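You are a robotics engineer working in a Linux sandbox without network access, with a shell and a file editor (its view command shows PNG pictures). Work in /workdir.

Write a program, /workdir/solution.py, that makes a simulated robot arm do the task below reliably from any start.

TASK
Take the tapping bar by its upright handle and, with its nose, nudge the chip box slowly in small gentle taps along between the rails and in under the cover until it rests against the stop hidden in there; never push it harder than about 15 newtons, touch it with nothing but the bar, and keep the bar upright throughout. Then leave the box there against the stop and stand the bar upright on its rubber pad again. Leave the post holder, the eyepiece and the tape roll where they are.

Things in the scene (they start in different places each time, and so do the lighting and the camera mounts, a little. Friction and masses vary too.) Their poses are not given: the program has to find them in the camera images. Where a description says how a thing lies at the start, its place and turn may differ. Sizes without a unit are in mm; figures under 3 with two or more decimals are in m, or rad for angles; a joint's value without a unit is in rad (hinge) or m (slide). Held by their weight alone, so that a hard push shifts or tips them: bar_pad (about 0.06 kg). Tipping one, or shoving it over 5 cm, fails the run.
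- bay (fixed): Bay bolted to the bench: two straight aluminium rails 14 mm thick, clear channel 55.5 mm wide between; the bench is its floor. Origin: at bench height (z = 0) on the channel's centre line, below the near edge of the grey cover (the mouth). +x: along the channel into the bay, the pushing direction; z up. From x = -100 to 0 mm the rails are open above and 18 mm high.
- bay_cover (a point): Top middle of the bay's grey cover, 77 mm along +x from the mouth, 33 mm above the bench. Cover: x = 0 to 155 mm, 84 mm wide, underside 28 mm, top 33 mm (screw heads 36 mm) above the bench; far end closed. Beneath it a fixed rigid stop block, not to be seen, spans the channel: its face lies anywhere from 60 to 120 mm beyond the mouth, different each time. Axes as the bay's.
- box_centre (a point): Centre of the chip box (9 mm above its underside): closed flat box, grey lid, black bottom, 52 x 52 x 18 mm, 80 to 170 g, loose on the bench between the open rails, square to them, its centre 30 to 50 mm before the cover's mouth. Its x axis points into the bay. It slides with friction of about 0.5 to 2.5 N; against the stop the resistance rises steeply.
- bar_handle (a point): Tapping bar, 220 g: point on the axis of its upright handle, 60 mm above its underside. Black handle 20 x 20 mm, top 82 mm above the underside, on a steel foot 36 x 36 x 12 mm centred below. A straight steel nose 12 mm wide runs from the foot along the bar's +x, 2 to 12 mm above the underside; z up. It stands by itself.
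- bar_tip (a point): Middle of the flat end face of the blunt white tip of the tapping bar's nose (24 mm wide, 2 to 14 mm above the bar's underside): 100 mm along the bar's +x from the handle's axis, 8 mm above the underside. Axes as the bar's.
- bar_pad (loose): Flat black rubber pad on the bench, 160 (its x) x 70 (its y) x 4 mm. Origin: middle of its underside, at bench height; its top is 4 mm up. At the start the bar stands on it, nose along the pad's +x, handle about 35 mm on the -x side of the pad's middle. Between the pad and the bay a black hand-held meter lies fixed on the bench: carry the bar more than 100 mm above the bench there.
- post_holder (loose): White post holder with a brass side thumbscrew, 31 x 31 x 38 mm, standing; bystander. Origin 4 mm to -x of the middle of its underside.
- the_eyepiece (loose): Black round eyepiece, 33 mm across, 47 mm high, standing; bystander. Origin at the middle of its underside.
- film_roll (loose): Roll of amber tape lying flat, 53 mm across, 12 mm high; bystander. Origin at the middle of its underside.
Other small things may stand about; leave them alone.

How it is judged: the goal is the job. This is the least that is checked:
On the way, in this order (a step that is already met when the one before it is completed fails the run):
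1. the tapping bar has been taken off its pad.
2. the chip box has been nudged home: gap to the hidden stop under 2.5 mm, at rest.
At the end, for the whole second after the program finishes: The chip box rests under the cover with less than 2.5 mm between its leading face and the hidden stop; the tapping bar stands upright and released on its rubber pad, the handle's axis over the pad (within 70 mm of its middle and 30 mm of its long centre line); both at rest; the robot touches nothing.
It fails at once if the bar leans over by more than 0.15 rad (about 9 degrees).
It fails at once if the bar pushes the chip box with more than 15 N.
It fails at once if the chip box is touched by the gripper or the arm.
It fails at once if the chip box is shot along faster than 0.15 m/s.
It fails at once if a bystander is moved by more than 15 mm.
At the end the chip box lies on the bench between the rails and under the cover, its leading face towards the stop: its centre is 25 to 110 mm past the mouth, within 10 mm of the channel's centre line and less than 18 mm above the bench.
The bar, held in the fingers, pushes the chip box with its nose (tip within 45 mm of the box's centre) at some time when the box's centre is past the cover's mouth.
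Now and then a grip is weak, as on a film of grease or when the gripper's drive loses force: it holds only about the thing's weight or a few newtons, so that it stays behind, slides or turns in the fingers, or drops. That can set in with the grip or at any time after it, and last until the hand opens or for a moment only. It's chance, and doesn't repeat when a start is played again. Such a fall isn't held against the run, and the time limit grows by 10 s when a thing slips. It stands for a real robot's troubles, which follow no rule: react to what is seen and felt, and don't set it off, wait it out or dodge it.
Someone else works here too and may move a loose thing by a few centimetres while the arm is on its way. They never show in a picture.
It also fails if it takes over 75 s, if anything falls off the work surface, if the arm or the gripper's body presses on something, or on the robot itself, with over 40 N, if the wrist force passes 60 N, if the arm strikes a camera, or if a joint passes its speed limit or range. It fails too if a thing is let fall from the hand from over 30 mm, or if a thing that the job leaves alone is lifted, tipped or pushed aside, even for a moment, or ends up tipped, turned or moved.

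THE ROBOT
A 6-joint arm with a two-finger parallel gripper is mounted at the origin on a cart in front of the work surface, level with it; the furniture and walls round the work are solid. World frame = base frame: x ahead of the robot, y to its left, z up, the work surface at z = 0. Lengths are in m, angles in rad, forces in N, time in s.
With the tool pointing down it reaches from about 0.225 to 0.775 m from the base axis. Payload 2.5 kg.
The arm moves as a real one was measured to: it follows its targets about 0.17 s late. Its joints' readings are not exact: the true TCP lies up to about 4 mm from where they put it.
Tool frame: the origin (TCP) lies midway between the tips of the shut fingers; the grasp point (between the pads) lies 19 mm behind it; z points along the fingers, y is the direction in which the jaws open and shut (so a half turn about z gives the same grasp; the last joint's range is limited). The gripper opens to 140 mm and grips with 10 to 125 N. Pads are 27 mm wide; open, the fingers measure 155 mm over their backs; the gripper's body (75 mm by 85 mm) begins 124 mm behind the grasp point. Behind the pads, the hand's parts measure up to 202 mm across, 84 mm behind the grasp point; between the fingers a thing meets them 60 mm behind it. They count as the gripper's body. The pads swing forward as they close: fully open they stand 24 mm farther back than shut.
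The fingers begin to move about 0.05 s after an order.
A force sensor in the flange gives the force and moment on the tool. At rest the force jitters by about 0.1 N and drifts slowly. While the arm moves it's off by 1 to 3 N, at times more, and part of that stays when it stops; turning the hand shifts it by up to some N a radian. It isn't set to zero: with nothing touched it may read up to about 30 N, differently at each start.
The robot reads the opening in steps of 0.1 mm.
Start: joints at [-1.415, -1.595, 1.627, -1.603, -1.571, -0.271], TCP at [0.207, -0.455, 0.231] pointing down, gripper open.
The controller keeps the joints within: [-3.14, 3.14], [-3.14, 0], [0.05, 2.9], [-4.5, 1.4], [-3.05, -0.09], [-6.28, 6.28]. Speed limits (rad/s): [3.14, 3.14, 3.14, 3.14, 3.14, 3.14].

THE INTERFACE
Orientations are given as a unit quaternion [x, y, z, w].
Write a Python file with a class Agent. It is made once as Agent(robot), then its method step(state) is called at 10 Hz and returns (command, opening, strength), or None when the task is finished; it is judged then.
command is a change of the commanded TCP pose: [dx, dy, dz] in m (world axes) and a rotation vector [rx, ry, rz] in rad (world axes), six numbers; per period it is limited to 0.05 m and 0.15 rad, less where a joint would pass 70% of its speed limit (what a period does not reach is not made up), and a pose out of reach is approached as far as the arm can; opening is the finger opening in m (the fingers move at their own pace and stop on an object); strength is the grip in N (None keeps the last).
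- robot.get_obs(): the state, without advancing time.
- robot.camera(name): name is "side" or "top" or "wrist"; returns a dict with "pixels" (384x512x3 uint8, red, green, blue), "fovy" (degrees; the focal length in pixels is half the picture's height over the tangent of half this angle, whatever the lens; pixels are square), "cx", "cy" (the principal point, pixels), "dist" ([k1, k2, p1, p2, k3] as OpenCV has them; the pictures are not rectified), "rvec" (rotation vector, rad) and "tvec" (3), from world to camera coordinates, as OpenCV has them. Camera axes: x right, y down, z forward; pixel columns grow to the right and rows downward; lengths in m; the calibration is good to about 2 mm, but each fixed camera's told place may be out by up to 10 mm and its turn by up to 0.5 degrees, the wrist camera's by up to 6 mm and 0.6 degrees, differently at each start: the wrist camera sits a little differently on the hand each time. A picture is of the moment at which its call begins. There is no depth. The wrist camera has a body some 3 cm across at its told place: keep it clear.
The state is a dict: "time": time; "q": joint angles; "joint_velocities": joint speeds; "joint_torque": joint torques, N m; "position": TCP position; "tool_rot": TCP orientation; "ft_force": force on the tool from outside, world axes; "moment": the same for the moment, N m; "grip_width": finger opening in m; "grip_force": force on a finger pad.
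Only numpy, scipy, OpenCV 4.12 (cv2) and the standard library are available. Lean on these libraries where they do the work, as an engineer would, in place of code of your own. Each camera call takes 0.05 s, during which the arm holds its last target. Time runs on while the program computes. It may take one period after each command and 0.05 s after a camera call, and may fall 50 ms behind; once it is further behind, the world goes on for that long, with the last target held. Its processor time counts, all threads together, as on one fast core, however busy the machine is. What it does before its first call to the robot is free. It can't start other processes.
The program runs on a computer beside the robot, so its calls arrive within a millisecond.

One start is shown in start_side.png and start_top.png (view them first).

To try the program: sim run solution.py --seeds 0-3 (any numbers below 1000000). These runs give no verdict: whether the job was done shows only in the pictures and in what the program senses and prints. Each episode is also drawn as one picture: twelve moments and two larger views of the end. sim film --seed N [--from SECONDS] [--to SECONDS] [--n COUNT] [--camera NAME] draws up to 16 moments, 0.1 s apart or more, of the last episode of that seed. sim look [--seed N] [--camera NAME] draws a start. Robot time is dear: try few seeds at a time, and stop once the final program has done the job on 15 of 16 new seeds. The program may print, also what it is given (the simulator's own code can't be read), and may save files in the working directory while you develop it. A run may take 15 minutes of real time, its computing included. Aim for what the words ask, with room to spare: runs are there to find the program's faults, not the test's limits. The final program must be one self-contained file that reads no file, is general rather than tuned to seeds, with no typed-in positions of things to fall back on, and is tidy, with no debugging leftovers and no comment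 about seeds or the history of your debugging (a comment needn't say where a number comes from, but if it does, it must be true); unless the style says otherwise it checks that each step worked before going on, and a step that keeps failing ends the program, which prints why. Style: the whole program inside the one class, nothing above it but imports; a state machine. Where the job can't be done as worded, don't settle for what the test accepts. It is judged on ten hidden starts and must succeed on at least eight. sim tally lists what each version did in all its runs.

View /workdir/start_side.png

View /workdir/start_top.png

```bash
cd /workdir; ls -la; sim --help; sim run --help; sim look --help; sim film --help; python3 -V; nproc
```

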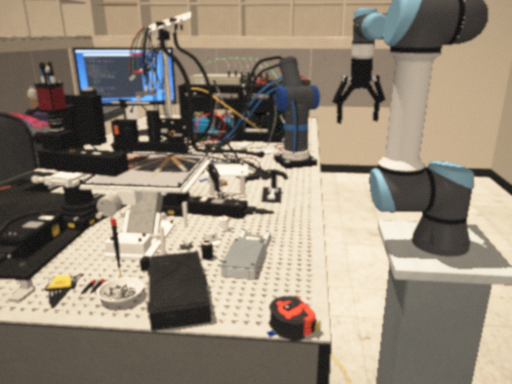

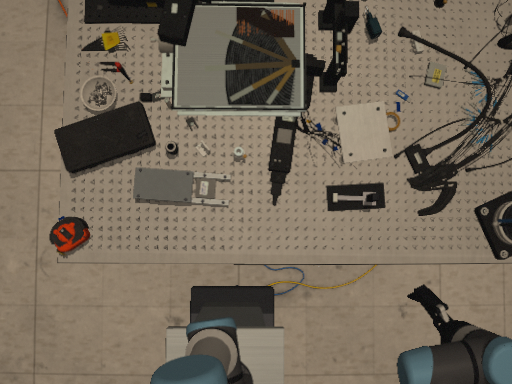

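```text
total 616
drwxr-xr-x  3 agent agent   4096 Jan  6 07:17 .
drwxr-xr-x 23 root  root    4096 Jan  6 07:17 ..
drwxr-xr-x  2 agent agent   4096 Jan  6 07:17 pics
-rw-r--r--  1 agent agent 311308 Jan  1  1970 start_side.png
-rw-r--r--  1 agent agent 299442 Jan  1  1970 start_top.png
usage: sim [-h] {run,look,film,tally} ...

positional arguments:
  {run,look,film,tally}

options:
  -h, --help            show this help message and exit
usage: sim run [-h] [--seeds SEEDS] [--film] program

positional arguments:
  program

options:
  -h, --help     show this help message and exit
  --seeds SEEDS
  --film
usage: sim look [-h] [--seed SEED] [--camera CAMERA]

options:
  -h, --help       show this help message and exit
  --seed SEED
  --camera CAMERA
usage: sim film [-h] [--seed SEED] [--from START] [--to STOP] [--n N]
                [--camera CAMERA]

options:
  -h, --help       show this help message and exit
  --seed SEED
  --from START
  --to STOP
  --n N
  --camera CAMERA
Python 3.13.15
4
```

```bash
cd /workdir; for s in 1 2 3; do sim look --seed $s --camera top; done; sim look --seed 1 --camera wrist; ls pics; python3 -c "
import cv2
a=cv2.imread('start_top.png');print(a.shape)
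cv2.imwrite('pics/z.png',cv2.resize(a[110:260,110:410],None,fx=4,fy=4,interpolation=cv2.INTER_CUBIC))"
```

View /workdir/pics/z.png

```text
picture: /workdir/pics/look_1.png
picture: /workdir/pics/look_2.png
picture: /workdir/pics/look_3.png
picture: /workdir/pics/look_4.png
look_1.png
look_2.png
look_3.png
look_4.png
(384, 512, 3)
```

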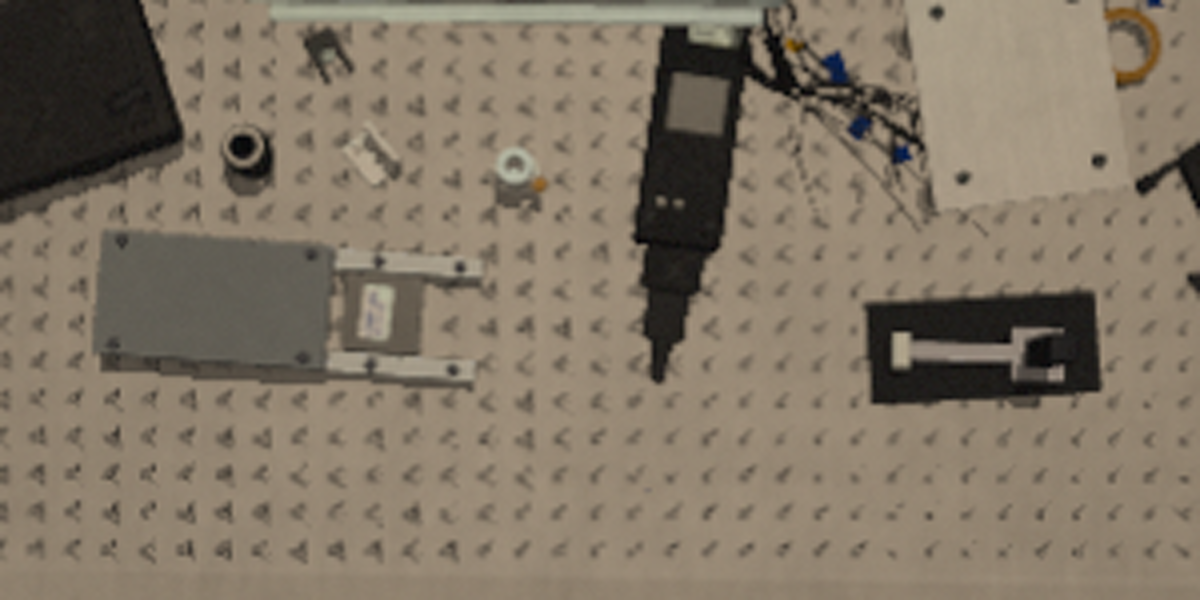

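```bash
cd /workdir; python3 -c "
import cv2,numpy as np
a=[cv2.imread(f'pics/look_{i}.png') for i in (1,2,3,4)];print([x.shape for x in a])
cv2.imwrite('pics/z.png',np.vstack([np.hstack(a[:2]),np.hstack(a[2:])]))"
```

View /workdir/pics/z.png

```text
[(384, 512, 3), (384, 512, 3), (384, 512, 3), (384, 512, 3)]
```

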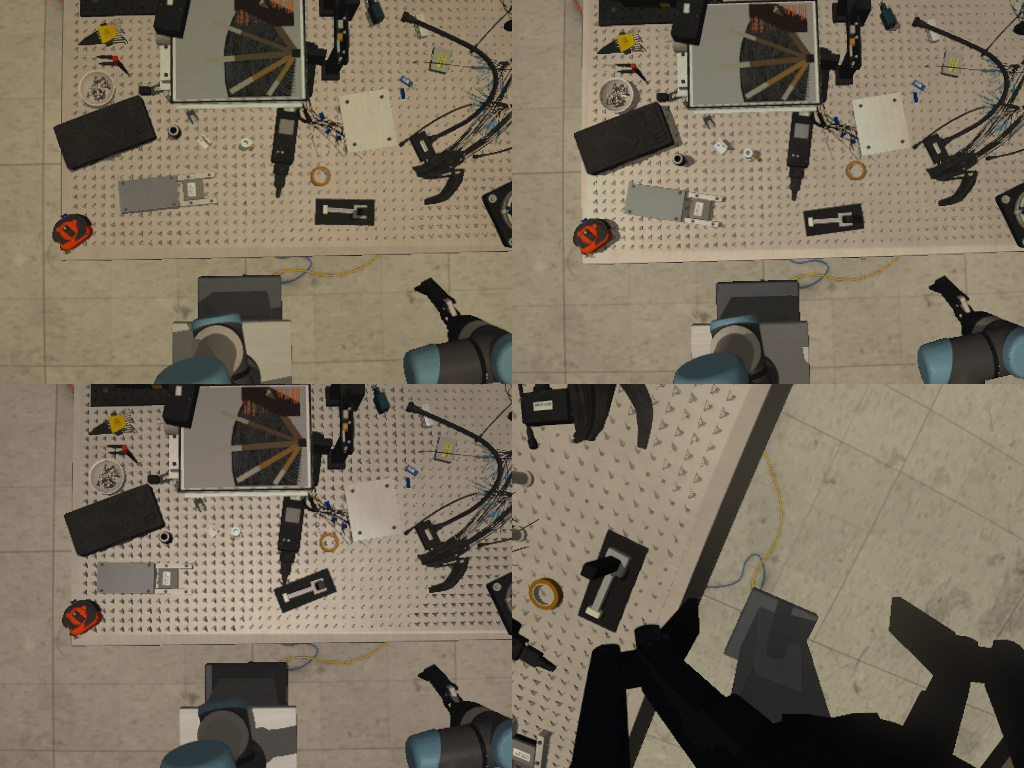

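```bash
cd /workdir; mkdir -p dev data; cat > dev/probe0.py <<'E'
import numpy as np, cv2, pickle, time
class Agent:
    def __init__(s, robot):
        s.r=robot
    def step(s, st):
        print(st)
        d={n:s.r.camera(n) for n in ('top','side','wrist')}
        for n,c in d.items(): print(n,{k:v for k,v in c.items() if k!='pixels'})
        pickle.dump((st,d),open(f'/workdir/data/p0_{int(time.time()*10)}.pk','wb'))
        return None
E
sim run dev/probe0.py --seeds 1-2; ls data pics; sim tally
```

```text
seed 1: ran (1.45 s)
  peaks (forces smoothed over 0.04 s; joint_speed as a share of its limit): {'wrist_N': 0.03, 'joint_speed': 0.0}
  printed:
    {'time': 0.0, 'q': array([-1.415304, -1.5945  ,  1.6272  , -1.6035  , -1.5708  , -0.271296]), 'joint_velocities': array([ 0.00019197,  0.00042728, -0.00045797, -0.00032229,  0.00106749,
            0.00057669]), 'joint_torque': array([  0.04114174, -22.7149681 , -23.68122158,  -2.67474173,
             0.02785492,   0.03730141]), 'position': array([ 0.20698417, -0.45515493,  0.23119886]), 'tool_rot': array([ 8.40817863e-01, -5.41318134e-01, -1.50307213e-07,  2.59299549e-06]), 'ft_force': array([ 0.67448199, -5.78585158, -2.43194005]), 'moment': array([0.02274947, 0.01014514, 0.00270453]), 'grip_force': 0.0, 'grip_width': 0.14003000000000002}
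    top {'fovy': 41.0656278233261, 'cx': 257.02686839438593, 'cy': 188.74559985802395, 'dist': array([-0.07455255,  0.        ,  0.        ,  0.        ,  0.        ]), 'rvec': array([ 2.17925625, -2.2212582 ,  0.05332738]), 'tvec': array([-0.05388349,  0.49849596,  1.35279247])}
    side {'fovy': 46.844884389020386, 'cx': 264.05057967707614, 'cy': 199.66500005366694, 'dist': array([0.01819714, 0.        , 0.        , 0.        , 0.        ]), 'rvec': array([ 0.10021604, -2.56496346,  1.72141993]), 'tvec': array([0.49862454, 0.09895656, 1.25581667])}
    wrist {'fovy': 67.15791602544645, 'cx': 255.78611072432025, 'cy': 190.65385041212303, 'dist': array([-0.06620213,  0.        ,  0.        ,  0.        ,  0.        ]), 'rvec': array([-0.65268866,  3.0100909 ,  0.32037578]), 'tvec': array([0.02399925, 0.46286388, 0.56531064])}
seed 2: ran (1.45 s)
  peaks (forces smoothed over 0.04 s; joint_speed as a share of its limit): {'wrist_N': 0.03, 'joint_speed': 0.0}
  printed:
    {'time': 0.0, 'q': array([-1.415304, -1.5945  ,  1.6272  , -1.6035  , -1.5708  , -0.271296]), 'joint_velocities': array([ 9.45284199e-05, -6.05537116e-05,  7.06118804e-04, -7.86060628e-06,
            6.88895411e-04, -6.79592137e-04]), 'joint_torque': array([ 3.26050134e-02, -2.27502532e+01, -2.37025979e+01, -2.68148441e+00,
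           -1.27469288e-02, -2.88099065e-02]), 'position': array([ 0.20698417, -0.45515493,  0.23119886]), 'tool_rot': array([ 8.40817863e-01, -5.41318134e-01, -1.50307213e-07,  2.59299549e-06]), 'ft_force': array([-0.24718302, -1.8580106 , -8.16789626]), 'moment': array([ 0.05524037, -0.11841126,  0.02699559]), 'grip_force': 0.0, 'grip_width': 0.14003000000000002}
    top {'fovy': 41.0656278233261, 'cx': 257.02686839438593, 'cy': 188.74559985802395, 'dist': array([-0.07455255,  0.        ,  0.        ,  0.        ,  0.        ]), 'rvec': array([ 2.15088337, -2.21692987,  0.06951562]), 'tvec': array([-0.04631301,  0.52298613,  1.37509638])}
    side {'fovy': 46.844884389020386, 'cx': 264.05057967707614, 'cy': 199.66500005366694, 'dist': array([0.01819714, 0.        , 0.        , 0.        , 0.        ]), 'rvec': array([ 0.10265978, -2.54235129,  1.70998234]), 'tvec': array([0.53304109, 0.09337843, 1.23970034])}
    wrist {'fovy': 67.15791602544645, 'cx': 255.78611072432025, 'cy': 190.65385041212303, 'dist': array([-0.06620213,  0.        ,  0.        ,  0.        ,  0.        ]), 'rvec': array([-0.65268866,  3.0100909 ,  0.32037578]), 'tvec': array([0.02400443, 0.46285892, 0.56531176])}
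2 run
data:
p0_17992199065.pk
p0_17992199066.pk

pics:
look_1.png
look_2.png
look_3.png
look_4.png
z.png
version 1, dev/probe0.py: 2 runs, on seeds 1-2; peak wrist force 0 N, highest fall 0 mm, largest shift of a thing to be left alone 0 mm
The program as it stands hasn't run.
```

```bash
cd /workdir; cat > dev/a.py <<'E'
import pickle,glob,numpy as np,cv2
from scipy.spatial.transform import Rotation as R
np.set_printoptions(precision=4,suppress=True)
ims=[]
for f in sorted(glob.glob('data/p0*')):
    st,d=pickle.load(open(f,'rb'))
    Rt=R.from_quat(st['tool_rot']).as_matrix();print(Rt)
    for n,c in d.items():
        Rc=cv2.Rodrigues(c['rvec'])[0];p=-Rc.T@c['tvec'];print(n,p)
        if n=='wrist':print(Rt.T@(p-st['position']),'\n',Rt.T@Rc.T)
    c=d['top'];fo=192/np.tan(np.radians(c['fovy']/2));K=np.array([[fo,0,c['cx']],[0,fo,c['cy']],[0,0,1]])
    X,Y=np.meshgrid(np.arange(.7,.2,-.001),np.arange(.5,-.55,-.001),indexing='ij')
    uv=cv2.projectPoints(np.c_[X.ravel(),Y.ravel(),X.ravel()*0],c['rvec'],c['tvec'],K,c['dist'])[0].reshape(*X.shape,2).astype('f4')
    ims.append(cv2.remap(c['pixels'],uv,None,cv2.INTER_CUBIC)[...,::-1])
cv2.imwrite('pics/z.png',np.vstack(ims))
E
python3 dev/a.py
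```

View /workdir/pics/z.png

```text
[[ 0.4139 -0.9103 -0.    ]
 [-0.9103 -0.4139 -0.    ]
 [ 0.      0.     -1.    ]]
top [ 0.4361 -0.0581  1.374 ]
side [0.4011 1.1617 0.5702]
wrist [ 0.2586 -0.5102  0.4552]
[ 0.0715 -0.0242 -0.224 ] 
 [[ 0.0003 -0.9776 -0.2105]
 [ 1.      0.0003  0.0001]
 [-0.0001 -0.2105  0.9776]]
[[ 0.4139 -0.9103 -0.    ]
 [-0.9103 -0.4139 -0.    ]
 [ 0.      0.     -1.    ]]
top [ 0.4258 -0.0675  1.4074]
side [0.4073 1.1591 0.566 ]
wrist [ 0.2586 -0.5102  0.4552]
[ 0.0715 -0.0242 -0.224 ] 
 [[ 0.0003 -0.9776 -0.2105]
 [ 1.      0.0003  0.0001]
 [-0.0001 -0.2105  0.9776]]
```

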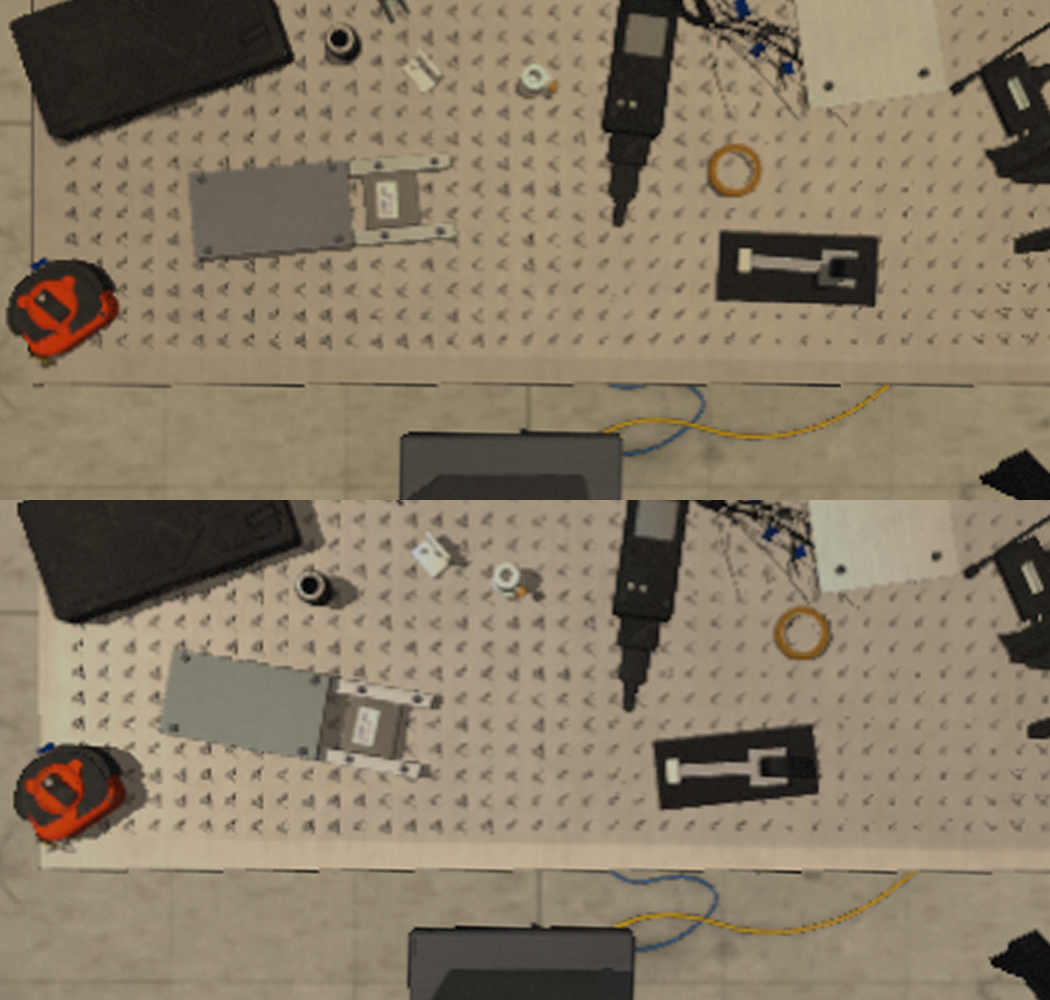

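```bash
cd /workdir; for s in 4 5 6 7 8 9 10 11 12 13 14 15; do sim look --seed $s --camera top >/dev/null; done; ls pics; python3 -c "
import cv2,numpy as np
a=[cv2.imread(f'pics/look_{i}.png')[90:280,50:450] for i in range(5,17)]
cv2.imwrite('pics/z.png',np.vstack([np.hstack(a[i:i+3]) for i in range(0,12,3)]))"
```

View /workdir/pics/z.png

```text
look_1.png
look_10.png
look_11.png
look_12.png
look_13.png
look_14.png
look_15.png
look_16.png
look_2.png
look_3.png
look_4.png
look_5.png
look_6.png
look_7.png
look_8.png
look_9.png
z.png
```

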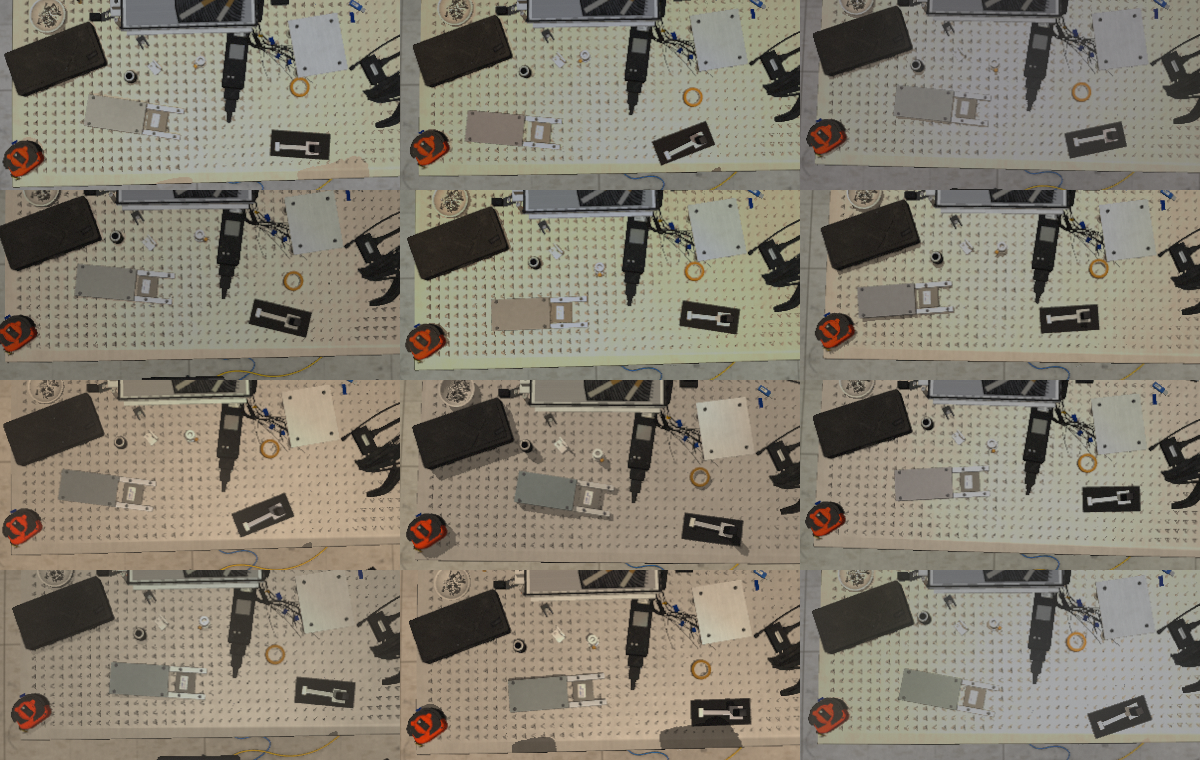

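```bash
cd /workdir; cat > dev/vis.py <<'E'
import numpy as np, cv2
from scipy.spatial.transform import Rotation
class V:
    @staticmethod
    def project(cam, points):
        f = cam["pixels"].shape[0] / 2 / np.tan(np.radians(cam["fovy"]) / 2)
        p = points @ cv2.Rodrigues(np.asarray(cam["rvec"],float))[0].T + cam["tvec"]
        xy = p[:, :2]/p[:, 2:]
        r2=(xy**2).sum(1,keepdims=True)
        return xy*(1+cam['dist'][0]*r2)*f+[cam['cx'],cam['cy']]
    @staticmethod
    def rect(x0,x1,y0,y1):
        c=[(x0,y0),(x1,y0),(x1,y1),(x0,y1)]
        return [(c[i],c[(i+1)%4]) for i in range(4)]
    def plan(s,cam,z,res=.002):
        xs=np.arange(.2,.78,res);ys=np.arange(-.65,.65,res)
        X,Y=np.meshgrid(xs,ys)
        uv=s.project(cam,np.c_[X.ravel(),Y.ravel(),np.full(X.size,z)]).reshape(*X.shape,2).astype('f4')
        return cv2.remap(cam['pixels'].astype('f4'),uv,None,cv2.INTER_LINEAR,borderMode=cv2.BORDER_REPLICATE),xs,ys
    def search(s,cam,z,lines,plain):
        res=.003
        im,xs,ys=s.plan(cam,z,res)
        im=np.log(im+20)
        lum=im.mean(2,keepdims=True); im=lum+2.5*(im-lum)
        gx=cv2.Sobel(im,-1,1,0)/8;gy=cv2.Sobel(im,-1,0,1)/8
        c=cv2.GaussianBlur((gx*gx-gy*gy).mean(2),(0,0),.7);d=cv2.GaussianBlur((2*gx*gy).mean(2),(0,0),.7);e=cv2.GaussianBlur((gx*gx+gy*gy).mean(2),(0,0),.7)
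        k=e+.02**2
        field=np.dstack([c/k,d/k,e/k])
        n=45;out=[]
        for a in np.radians(np.arange(0,360,4)):
            Rm=np.array([[np.cos(a),-np.sin(a)],[np.sin(a),np.cos(a)]])
            T=np.zeros((2*n+1,2*n+1,3),'f4');tot=0
            for p,q in lines:
                p,q=Rm@p,Rm@q;L=np.linalg.norm(q-p);th=np.arctan2(*(q-p)[::-1])
                ij=np.rint(np.linspace(p,q,int(L*1000))/res+n).astype(int)
                np.add.at(T,(ij[:,1],ij[:,0]),[-np.cos(2*th),-np.sin(2*th),0]);tot+=len(ij)
            T/=tot
            m=np.zeros(T.shape[:2],'f4')
            for r in plain: cv2.fillConvexPoly(m,np.rint(np.array([x[0] for x in s.rect(*r)])@Rm.T/res+n).astype('i4'),1)
            T[...,2]=-.5*m/m.sum()
            sc=cv2.matchTemplate(cv2.copyMakeBorder(field,n,n,n,n,cv2.BORDER_CONSTANT),T,cv2.TM_CCORR)
            _,v,_,(i,j)=cv2.minMaxLoc(sc)
            out.append((v,xs[i],ys[j],a))
        out.sort(reverse=True)
        b=out[0]
        sec=[o for o in out if np.hypot(o[1]-b[1],o[2]-b[2])>.04 or abs((o[3]-b[3]+np.pi)%(2*np.pi)-np.pi)>.5][0]
        return np.array(b),np.array(sec)
    def bay(s,cam):
        L=s.rect(-.03,.125,-.042,.042)+[((-.13,y),(-.03,y)) for y in(-.042,-.028,.028,.042)]
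        return s.search(cam,.025,L,[(-.01,.105,-.032,.032)])
    def pad(s,cam):
        L=s.rect(-.08,.08,-.035,.035)+[((-.017,y),(.055,y)) for y in(-.006,.006)]+s.rect(-.053,-.017,-.018,.018)
        return s.search(cam,.008,L,[(-.005,.07,.018,.027),(-.005,.07,-.027,-.018)])
if __name__=='__main__':
    import pickle,glob,time
    np.set_printoptions(precision=3,suppress=True)
    cam=pickle.load(open(sorted(glob.glob('data/p0*'))[0],'rb'))[1]['top']
    cv2.setNumThreads(1)
    for f in ['start_top.png']+[f'pics/look_{i}.png' for i in range(1,17) if i!=4]:
        cam['pixels']=cv2.imread(f)[...,::-1]
        t=time.time();print(*V().bay(cam),*V().pad(cam),round(time.time()-t,2))
E
python3 dev/vis.py
```

```text
Traceback (most recent call last):
  File "/workdir/dev/vis.py", line 61, in <module>
    t=time.time();print(*V().bay(cam),*V().pad(cam),round(time.time()-t,2))
                         ~~~~~~~^^^^^
  File "/workdir/dev/vis.py", line 50, in bay
    return s.search(cam,.025,L,[(-.01,.105,-.032,.032)])
           ~~~~~~~~^^^^^^^^^^^^^^^^^^^^^^^^^^^^^^^^^^^^^
  File "/workdir/dev/vis.py", line 36, in search
    np.add.at(T,(ij[:,1],ij[:,0]),[-np.cos(2*th),-np.sin(2*th),0]);tot+=len(ij)
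    ~~~~~~~~~^^^^^^^^^^^^^^^^^^^^^^^^^^^^^^^^^^^^^^^^^^^^^^^^^^^^^
IndexError: index 91 is out of bounds for axis 1 with size 91
```

```bash
cd /workdir; sed -i 's/n=45;/n=47;/' dev/vis.py; python3 dev/vis.py
```

```text
[0.568 0.509 0.139 1.466] [0.36  0.518 0.232 4.608] [ 0.349  0.47  -0.329  1.606] [ 0.218  0.623 -0.584  2.094] 2.35
[0.566 0.491 0.178 1.676] [0.384 0.776 0.037 1.536] [ 0.384  0.434 -0.299  1.536] [0.251 0.227 0.019 4.677] 2.15
[0.484 0.461 0.193 1.396] [0.357 0.761 0.022 1.536] [ 0.431  0.413 -0.233  1.676] [0.304 0.212 0.001 4.677] 2.32
[0.464 0.488 0.235 1.536] [0.316 0.758 0.013 1.466] [ 0.373  0.449 -0.194  1.955] [0.284 0.299 0.004 1.536] 1.99
[0.46  0.455 0.136 1.396] [0.368 0.731 0.04  1.536] [ 0.433  0.368 -0.308  1.466] [ 0.237  0.779 -0.158  6.074] 2.0
[0.513 0.422 0.187 1.466] [0.363 0.749 0.019 1.536] [ 0.322  0.374 -0.269  1.885] [ 0.281  0.287 -0.119  4.817] 1.98
[0.399 0.482 0.109 1.466] [0.353 0.767 0.022 1.536] [ 0.444  0.386 -0.299  1.745] [ 0.279  0.386 -0.293  4.887] 2.17
[0.501 0.515 0.16  1.466] [0.398 0.773 0.049 1.536] [ 0.429  0.416 -0.257  1.326] [0.242 0.302 0.001 1.536] 2.12
[0.41  0.434 0.121 1.606] [0.377 0.749 0.028 1.536] [ 0.422  0.416 -0.338  1.396] [ 0.257  0.284 -0.116  4.747] 1.99
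[0.539 0.476 0.208 1.606] [0.338 0.473 0.304 4.747] [ 0.433  0.419 -0.23   1.606] [ 0.239  0.293 -0.137  4.677] 2.16
[0.526 0.473 0.205 1.396] [0.369 0.758 0.043 1.536] [ 0.398  0.398 -0.215  1.955] [ 0.281  0.299 -0.104  4.747] 2.35
[0.548 0.461 0.052 1.396] [0.347 0.74  0.016 1.536] [ 0.396  0.359 -0.344  1.396] [ 0.24   0.779 -0.182  6.074] 1.94
[0.477 0.491 0.109 1.606] [0.352 0.755 0.016 1.466] [ 0.418  0.44  -0.341  1.606] [ 0.285  0.29  -0.107  4.747] 2.18
[0.561 0.47  0.07  1.466] [0.343 0.77  0.022 1.606] [ 0.524  0.428 -0.38   1.466] [ 0.254  0.428 -0.371  4.608] 2.14
[0.546 0.44  0.073 1.606] [0.398 0.743 0.031 1.536] [ 0.363  0.377 -0.368  1.606] [ 0.277  0.272 -0.125  4.817] 2.23
[0.453 0.437 0.094 1.396] [0.384 0.764 0.019 1.536] [ 0.568  0.365 -0.365  1.885] [ 0.274  0.287 -0.134  4.747] 1.93
```

```bash
cd /workdir; (sed '/^if __name__/,$d' dev/vis.py; cat <<'E'
import pickle,time
class Agent(V):
    def __init__(s,r):
        s.r=r;s.g=None;s.op=.14;s.log=[];s.pics={}
    def step(s,st):
        s.st=st
        if s.g is None:
            s.p=st['position'].copy();s.R=Rotation.from_quat(st['tool_rot']);s.g=s.main()
        s.log.append((st,s.p.copy(),s.R.as_quat()))
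        try: p,R=next(s.g)
        except StopIteration:
            pickle.dump((s.log,s.pics,s.found),open(f'/workdir/data/p1_{int(time.time()*10)}.pk','wb'));return None
        c=np.r_[p-s.p,(R*s.R.inv()).as_rotvec()];s.p=p;s.R=R
        return c,s.op,None
    def move(s,p,phi):
        R=Rotation.from_euler('xz',[np.pi,phi]);p0,R0=s.p,s.R;p=np.array(p);rv=(R*R0.inv()).as_rotvec()
        n=int(max(4,np.linalg.norm(p-p0)*1.57/.035,np.linalg.norm(rv)*1.57/.13))+1
        for i in range(1,n+1):
            u=.5-.5*np.cos(np.pi*i/n)
            yield p0+u*(p-p0),Rotation.from_rotvec(u*rv)*R0
        for i in range(5): yield s.p,s.R
    def pic(s,n,c='wrist'): s.pics[n]=(s.st,s.r.camera(c))
    def main(s):
        s.pic('top','top');s.pic('start');cam=s.pics['top'][1]
        b=s.bay(cam)[0];pd=s.pad(cam)[0];print(b,pd);s.found=(b,pd)
        yield s.p,s.R
        print(s.st['time'])
        a=pd[3];h=pd[1:3]-.035*np.array([np.cos(a),np.sin(a)])
        yield from s.move([*h,.15],a-np.pi/2-1.2);s.pic('A')
        s.op=.09
        yield from s.move([*h,.15],a-np.pi/2);s.pic('B')
        yield from s.move([*h,.05],a-np.pi/2);s.pic('C')
        yield from s.move([*h,.17],a-np.pi/2);s.op=.02
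        a=b[3];h=b[1:3]-.2*np.array([np.cos(a),np.sin(a)])
        yield from s.move([*h,.17],a-np.pi/2);s.pic('D');s.pic('Dtop','top')
        yield from s.move([*h,.06],a-np.pi/2);s.pic('E')
E
) > dev/probe1.py; sim run dev/probe1.py --seeds 4-6; cat > dev/b.py <<'E'
import pickle,glob,numpy as np,cv2
for i,f in enumerate(sorted(glob.glob('data/p1*'))):
    log,p,_=pickle.load(open(f,'rb'))
    a=[p[k][1]['pixels'][...,::-1] for k in ('A','B','C','D','E','Dtop')]
    cv2.imwrite(f'pics/z{i}.png',np.vstack([np.hstack(a[:3]),np.hstack(a[3:])]))
E
python3 dev/b.py
```

View /workdir/pics/z0.png

View /workdir/pics/z2.png

```text
seed 4: ran (12.5 s, 2.2 s of it while the program computed)
  peaks (forces smoothed over 0.04 s; joint_speed as a share of its limit): {'wrist_N': 1.69, 'joint_speed': 0.39}
  printed:
    [0.44145015 0.494      0.124      1.3962634 ] [ 0.43148905  0.404      -0.314       1.46607657]
    2.4
seed 5: ran (12.72 s, 2.23 s of it while the program computed)
  peaks (forces smoothed over 0.04 s; joint_speed as a share of its limit): {'wrist_N': 1.7, 'joint_speed': 0.39}
  printed:
    [0.53089863 0.446      0.19       1.46607657] [ 0.32547724  0.398      -0.275       1.88495559]
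    2.425
seed 6: ran (12.48 s, 2.18 s of it while the program computed)
  peaks (forces smoothed over 0.04 s; joint_speed as a share of its limit): {'wrist_N': 1.69, 'joint_speed': 0.39}
  printed:
    [0.41825733 0.491      0.103      1.46607657] [ 0.47865167  0.41       -0.32        1.81514242]
    2.3833
seed 4 drawn, picture: /workdir/pics/film_5_4.png
seed 5 drawn, picture: /workdir/pics/film_5_5.png
seed 6 drawn, picture: /workdir/pics/film_5_6.png
3 run
```

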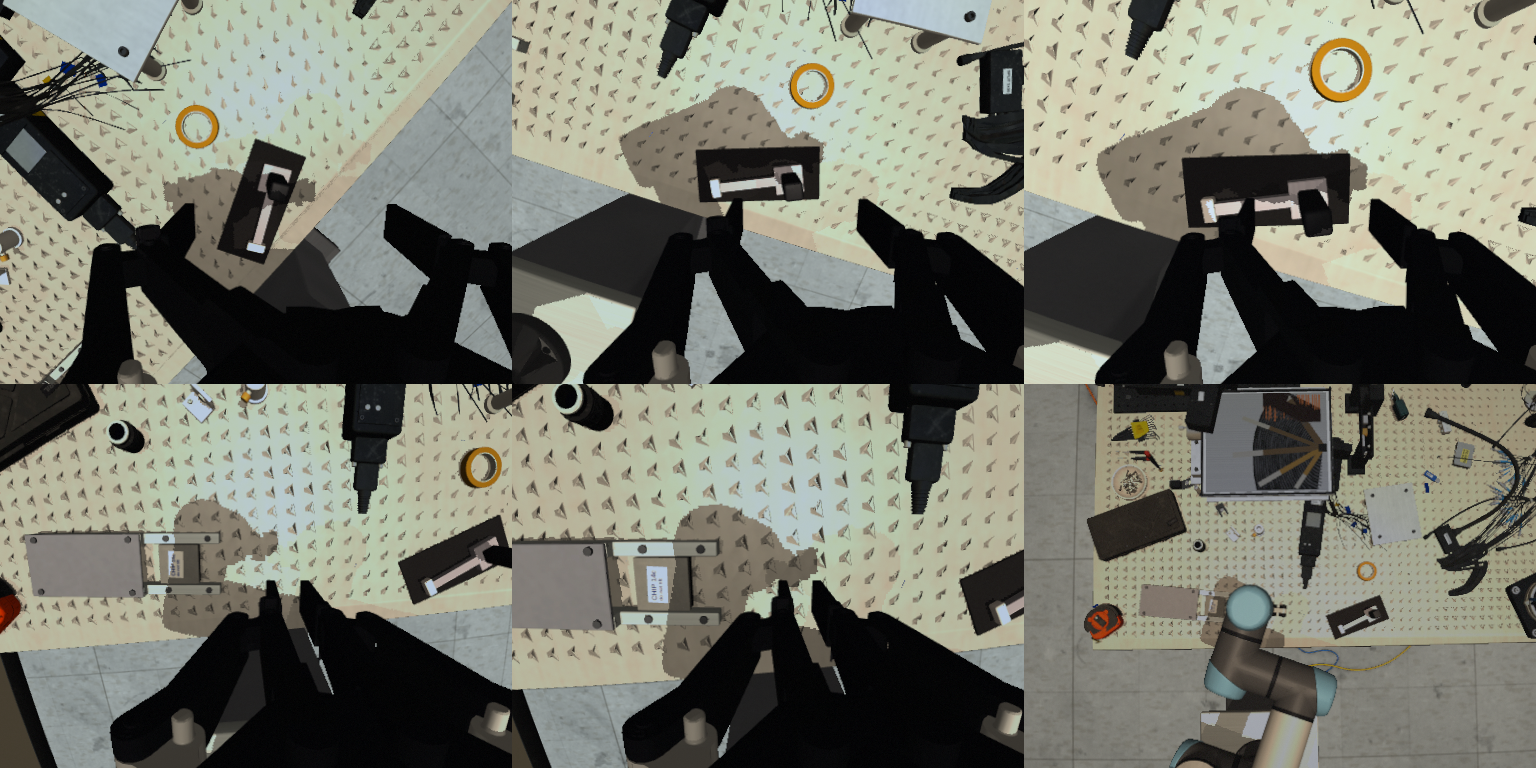

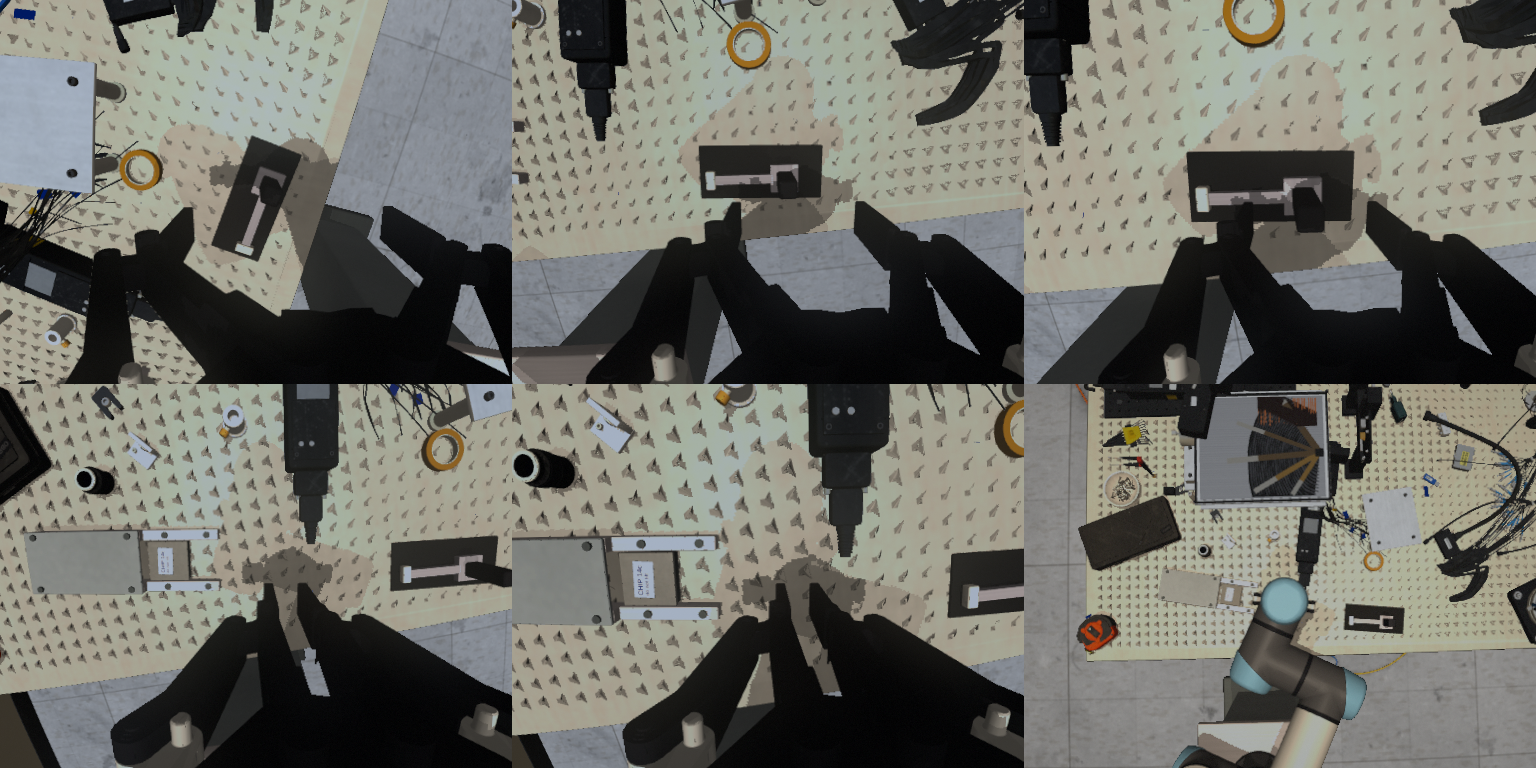

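```bash
cd /workdir; cat > dev/b.py <<'E'
import pickle,glob,numpy as np,cv2
from scipy.spatial.transform import Rotation as R
np.set_printoptions(precision=2,suppress=True,linewidth=200)
rows=[]
for i,f in enumerate(sorted(glob.glob('data/p1*'))):
    log,p,_=pickle.load(open(f,'rb'))
    a=p['C'][1]['pixels'][130:250,150:350,::-1];b=p['E'][1]['pixels'][135:255,20:220,::-1]
    rows.append(cv2.resize(np.hstack([a,b]),None,fx=3.5,fy=3.5,interpolation=cv2.INTER_CUBIC))
cv2.imwrite('pics/z.png',np.vstack(rows))
for st,p,q in log: print(round(st['time'],2),st['position']*1e3,(st['position']-p)*1e3,st['ft_force'],st['moment']*100,round(st['grip_width']*1e3,1))
E
python3 dev/b.py; python3 -c "import matplotlib"
```

View /workdir/pics/z.png

```text
0.0 [ 206.98 -455.15  231.2 ] [0. 0. 0.] [-7.25 -0.87 -2.04] [-3.63 19.64  6.51] 140.0
2.4 [ 206.98 -455.15  231.2 ] [0. 0. 0.] [-7.27 -1.07 -2.17] [-4.08 19.53  5.98] 140.0
2.5 [ 207.33 -454.99  231.06] [-3.57 -1.99  1.51] [-7.2  -1.01 -2.06] [-5.51 24.12  4.6 ] 140.0
2.6 [ 210.13 -453.53  229.89] [-12.21  -6.81   5.14] [-8.6  -0.66 -1.54] [-7.22 31.34  4.55] 140.0
2.7 [ 218.23 -449.21  226.49] [-22.13 -12.41   9.3 ] [-7.98 -1.29 -1.87] [-8.17 32.26  3.9 ] 140.0
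2.8 [ 232.56 -441.58  220.53] [-30.94 -17.51  13.06] [-8.3  -1.52 -1.26] [-9.19 29.81  3.59] 140.0
2.9 [ 252.46 -430.94  212.23] [-37.44 -21.39  15.85] [-7.57 -0.6  -0.55] [-9.29 27.96  6.05] 140.0
3.0 [ 276.44 -418.04  202.15] [-40.98 -23.62  17.33] [-7.76  0.04 -2.44] [-6.02 24.74  3.22] 140.0
3.1 [ 302.58 -403.82  191.27] [-41.25 -23.93  17.53] [-8.02 -0.56 -1.9 ] [-3.66 21.46  6.36] 140.0
3.2 [ 328.76 -389.4   180.28] [-38.21 -22.24  16.27] [-5.48 -0.58 -1.99] [-0.43 15.51  4.41] 140.0
3.3 [ 352.89 -375.96  170.15] [-32.1  -18.71  13.71] [-5.58 -0.01 -0.96] [ 3.36 11.34  5.38] 140.0
3.4 [ 373.   -364.52  161.58] [-23.42 -13.56   9.94] [-5.24  0.18 -1.88] [ 5.49 10.18  4.85] 140.0
3.5 [ 387.53 -356.16  155.39] [-12.81  -7.35   5.39] [-5.98  0.48 -2.62] [6.26 7.05 5.  ] 140.0
3.6 [ 395.64 -351.43  151.98] [-4.7  -2.62  1.98] [-5.44  0.56 -2.04] [4.39 8.38 5.29] 140.0
3.7 [ 398.85 -349.59  150.58] [-1.49 -0.78  0.58] [-7.03  0.03 -2.02] [-0.37 17.12  6.62] 140.0
3.8 [ 399.89 -349.03  150.17] [-0.45 -0.23  0.17] [-7.63 -0.07 -1.84] [-1.28 20.45  4.9 ] 140.0
3.9 [ 400.21 -348.88  150.05] [-0.13 -0.07  0.05] [-7.49  0.37 -1.97] [-0.65 21.15  6.5 ] 140.0
4.0 [ 400.3  -348.83  150.02] [-0.04 -0.02  0.02] [-7.29  0.01 -1.93] [ 0.22 20.95  4.1 ] 140.0
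4.15 [ 400.34 -348.82  150.01] [-0.   -0.01  0.01] [-7.53 -0.19 -2.2 ] [-1.46 19.38  5.87] 130.1
4.25 [ 400.34 -348.81  150.  ] [-0. -0. -0.] [-6.98 -0.35 -2.13] [-1.81 18.96  5.09] 105.2
4.35 [ 400.34 -348.8   149.99] [-0.    0.01 -0.01] [-7.42 -0.8  -2.19] [-3.09 19.67  5.08] 90.1
4.45 [ 400.34 -348.81  150.  ] [ 0. -0. -0.] [-7.39 -0.62 -2.01] [-2.95 20.14  5.59] 90.0
4.55 [ 400.34 -348.81  150.  ] [ 0.  0. -0.] [-6.92 -0.07 -2.52] [-2.89 18.87  3.49] 90.0
4.65 [ 400.34 -348.81  150.  ] [ 0. -0. -0.] [-6.14 -0.78 -2.01] [-3.35 17.81  4.18] 90.0
4.75 [ 400.34 -348.81  150.  ] [ 0. -0. -0.] [-6.21 -1.54 -1.03] [-3.55 18.11  4.63] 90.0
4.85 [ 400.34 -348.81  150.  ] [ 0. -0. -0.] [-6.12 -1.08 -0.92] [-4.12 18.59  2.45] 90.0
4.95 [ 400.34 -348.81  150.  ] [ 0. -0. -0.] [-6.98 -1.16 -1.9 ] [-4.11 17.48  3.38] 90.0
5.05 [ 400.34 -348.81  150.  ] [ 0. -0. -0.] [-5.66 -0.97 -2.46] [-2.15 16.07  1.36] 90.0
5.15 [ 400.34 -348.81  150.  ] [ 0. -0. -0.] [-5.78 -0.33 -2.08] [-3.71 14.86 -0.71] 90.0
5.25 [ 400.34 -348.81  150.  ] [ 0. -0. -0.] [-5.1  -1.95 -2.11] [-4.11 14.91  0.  ] 90.0
5.35 [ 400.34 -348.81  150.  ] [ 0. -0. -0.] [-5.69 -2.29 -2.49] [-4.96 12.69 -0.73] 90.0
5.45 [ 400.34 -348.81  150.  ] [ 0. -0. -0.] [-5.14 -1.75 -2.69] [-4.4  10.57 -0.67] 90.0
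5.55 [ 400.34 -348.81  150.  ] [ 0. -0. -0.] [-5.02 -1.9  -1.92] [-4.01 13.13 -0.46] 90.0
5.65 [ 400.34 -348.81  150.  ] [ 0. -0. -0.] [-4.51 -1.71 -2.58] [-3.83 12.22 -1.93] 90.0
5.75 [ 400.34 -348.81  150.  ] [ 0. -0. -0.] [-4.76 -1.59 -2.25] [-3.41 12.07 -0.38] 90.0
5.85 [ 400.34 -348.81  150.  ] [ 0. -0. -0.] [-4.98 -1.46 -1.96] [-3.6  13.07 -0.21] 90.0
5.95 [ 400.34 -348.81  150.  ] [ 0. -0. -0.] [-5.03 -1.61 -2.13] [-2.18 12.76 -1.13] 90.0
6.05 [ 400.34 -348.81  150.  ] [ 0.  0. -0.] [-4.72 -1.56 -2.08] [-2.94 12.61 -2.32] 90.0
6.2 [ 400.42 -348.93  149.29] [ 0.08 -0.12  8.84] [-4.26 -1.23 -0.92] [-3.28 10.54 -2.07] 90.0
6.3 [ 400.63 -349.21  142.83] [ 0.29 -0.4  27.38] [-5.07 -2.17  0.68] [-6.27 13.17  1.28] 90.0
6.4 [ 400.85 -349.51  125.54] [ 0.51 -0.7  40.99] [-3.65 -2.3  -0.01] [-3.36 10.85 -0.54] 90.0
6.5 [ 400.89 -349.58  100.21] [ 0.55 -0.77 40.66] [-4.53 -1.2  -1.78] [-7.06 13.21 -0.96] 90.0
6.6 [ 400.62 -349.23   75.33] [ 0.28 -0.42 25.33] [-3.94 -1.34 -2.96] [-3.88  9.99 -0.14] 90.0
6.7 [ 400.3  -348.78   59.32] [-0.04  0.03  9.32] [-3.8  -2.43 -3.75] [-4.07  9.65 -0.31] 90.0
6.8 [ 400.24 -348.69   52.89] [-0.1   0.11  2.89] [-4.38 -1.12 -2.19] [-3.1  11.52  0.28] 90.0
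6.9 [ 400.3  -348.76   50.86] [-0.05  0.05  0.86] [-3.41 -1.6  -1.9 ] [-4.36 11.68 -1.73] 90.0
7.0 [ 400.33 -348.78   50.25] [-0.01  0.03  0.25] [-3.98 -2.26 -1.94] [-4.13 12.21 -0.56] 90.0
7.1 [ 400.34 -348.8    50.08] [-0.    0.01  0.08] [-4.1  -2.34 -1.25] [-5.93 10.44 -0.19] 90.0
7.25 [ 400.26 -348.7    50.61] [-0.08  0.11 -7.43] [-3.93 -1.76 -2.42] [-4.44  9.82  1.04] 90.0
7.35 [ 400.16 -348.58   56.07] [ -0.18   0.23 -23.93] [-4.05 -1.44 -3.88] [-0.91 10.19 -1.23] 90.0
7.45 [ 400.28 -348.74   71.2 ] [ -0.06   0.06 -38.8 ] [-4.82 -1.73 -4.31] [-2.22 10.34 -1.81] 90.0
7.55 [ 400.61 -349.21   95.23] [  0.26  -0.4  -44.77] [-4.02 -1.58 -1.67] [-3.96 11.64 -0.79] 90.0
7.65 [ 400.89 -349.6   122.81] [  0.54  -0.79 -39.15] [-4.32 -0.29 -1.62] [-4.47 10.72 -0.61] 90.0
7.75 [ 400.95 -349.67  146.84] [  0.6   -0.86 -23.16] [-3.68 -1.43 -1.24] [-1.98 12.05 -1.04] 90.0
7.85 [ 400.78 -349.42  161.53] [ 0.44 -0.62 -8.47] [-3.76 -1.48 -0.78] [-1.53 10.09 -1.99] 90.0
7.95 [ 400.56 -349.11  167.39] [ 0.22 -0.3  -2.61] [-4.36 -0.23 -2.05] [-1.49 12.34 -1.49] 90.0
8.05 [ 400.42 -348.92  169.22] [ 0.08 -0.11 -0.78] [-3.74 -1.19 -2.64] [-1.58  9.36  0.42] 90.0
8.15 [ 400.37 -348.84  169.76] [ 0.02 -0.03 -0.24] [-4.31 -1.28 -2.67] [-1.46  8.63 -0.55] 90.0
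8.25 [ 400.36 -348.83  169.93] [ 0.02 -0.02 -0.07] [-3.84 -1.1  -2.65] [ 0.02  8.23 -0.37] 90.0
8.35 [ 400.41 -348.49  169.97] [-0.78 -3.69 -0.03] [-4.21 -1.4  -3.1 ] [-5.39 10.66 -1.55] 80.1
8.45 [ 401.02 -345.62  169.95] [ -2.7  -12.61  -0.05] [-5.04 -2.35 -2.73] [-14.21  14.21  -0.46] 55.1
8.55 [ 402.85 -337.28  169.92] [ -4.91 -23.16  -0.08] [-4.9  -3.28 -2.69] [-20.15  12.18   0.59] 30.1
8.65 [ 406.2  -322.37  169.96] [ -6.87 -33.13  -0.04] [-4.31 -3.41 -2.4 ] [-18.06  13.25   2.07] 20.0
8.75 [ 410.97 -301.2   170.01] [ -8.39 -41.4    0.01] [-4.84 -2.85 -3.01] [-17.44  16.02  -0.32] 20.0
8.85 [ 416.88 -274.85  170.07] [ -9.37 -47.34   0.07] [-5.21 -1.57 -2.35] [-12.73  14.35  -0.68] 20.0
8.95 [ 423.55 -244.82  170.11] [ -9.81 -50.56   0.11] [-3.13 -1.39 -1.68] [-8.62 10.95 -1.05] 20.0
9.05 [ 430.55 -212.84  170.12] [ -9.71 -50.86   0.12] [-5.9  -1.92 -1.05] [-6.65 12.78 -0.11] 20.0
9.15 [ 437.45 -180.77  170.11] [ -9.1  -48.24   0.11] [-3.99 -1.56 -0.57] [-0.44 11.06 -0.84] 20.0
9.25 [ 443.83 -150.45  170.09] [ -8.03 -42.8    0.09] [-3.98 -2.26 -2.83] [ 1.69 10.21 -1.76] 20.0
9.35 [ 449.37 -123.64  170.1 ] [ -6.53 -34.88   0.1 ] [-4.69 -1.11 -1.01] [ 5.13 10.3  -1.66] 20.0
9.45 [ 453.72 -101.85  170.07] [ -4.7  -24.88   0.07] [-3.72 -1.5  -1.51] [ 7.39 10.12  1.08] 20.0
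9.55 [456.74 -86.4  170.05] [ -2.53 -13.44   0.05] [-3.48 -0.94 -1.22] [10.63  9.14  0.31] 20.0
9.65 [458.37 -77.85 170.04] [-0.9  -4.89  0.04] [-3.58 -1.64 -1.54] [4.53 7.21 1.04] 20.0
9.75 [458.99 -74.49 170.02] [-0.28 -1.53  0.02] [-4.34 -1.87 -2.02] [-1.76  9.87  0.54] 20.0
9.85 [459.19 -73.42 170.01] [-0.08 -0.46  0.01] [-4.3  -2.67 -2.43] [-4.44 11.72  0.05] 20.0
9.95 [459.25 -73.1  170.  ] [-0.02 -0.13  0.  ] [-4.28 -2.76 -2.54] [-4.64 12.14  0.3 ] 20.0
10.05 [459.26 -73.   170.  ] [-0.01 -0.04 -0.  ] [-4.82 -2.24 -2.03] [-5.15 11.3   0.45] 20.0
10.25 [459.41 -73.03 169.2 ] [ 0.14 -0.07  9.71] [-4.41 -1.95 -1.26] [-6.64 11.45 -0.32] 20.0
10.35 [459.78 -73.19 162.  ] [ 0.51 -0.23 30.  ] [-4.41 -1.36 -0.76] [-2.39 12.04 -0.64] 20.0
10.45 [460.22 -73.4  143.03] [ 0.95 -0.43 45.02] [-4.66 -1.04 -0.62] [-0.43 12.44 -0.03] 20.0
10.55 [460.37 -73.48 115.16] [ 1.1  -0.51 44.66] [-4.81 -1.68 -1.59] [-3.45 10.02  0.15] 20.0
10.65 [459.93 -73.29  87.84] [ 0.66 -0.33 27.84] [-4.96 -2.53 -3.53] [-3.98 10.31 -0.51] 20.0
10.75 [459.31 -73.    70.29] [ 0.04 -0.04 10.29] [-4.89 -2.3  -4.12] [-4.5  15.73 -1.37] 20.0
10.85 [459.16 -72.92  63.23] [-0.11  0.04  3.23] [-4.73 -1.14 -2.19] [-3.86 14.96 -0.55] 20.0
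10.95 [459.22 -72.94  60.98] [-0.05  0.02  0.98] [-4.35 -0.96 -1.51] [ 0.08 12.04 -1.94] 20.0
11.05 [459.25 -72.95  60.29] [-0.02  0.01  0.29] [-4.55 -1.12 -1.32] [-2.7  11.51 -0.59] 20.0
11.15 [459.26 -72.96  60.09] [-0.01  0.    0.09] [-4.61 -1.3  -1.51] [-2.09 13.36 -1.36] 20.0
Traceback (most recent call last):
  File "<string>", line 1, in <module>
    import matplotlib
ModuleNotFoundError: No module named 'matplotlib'
```

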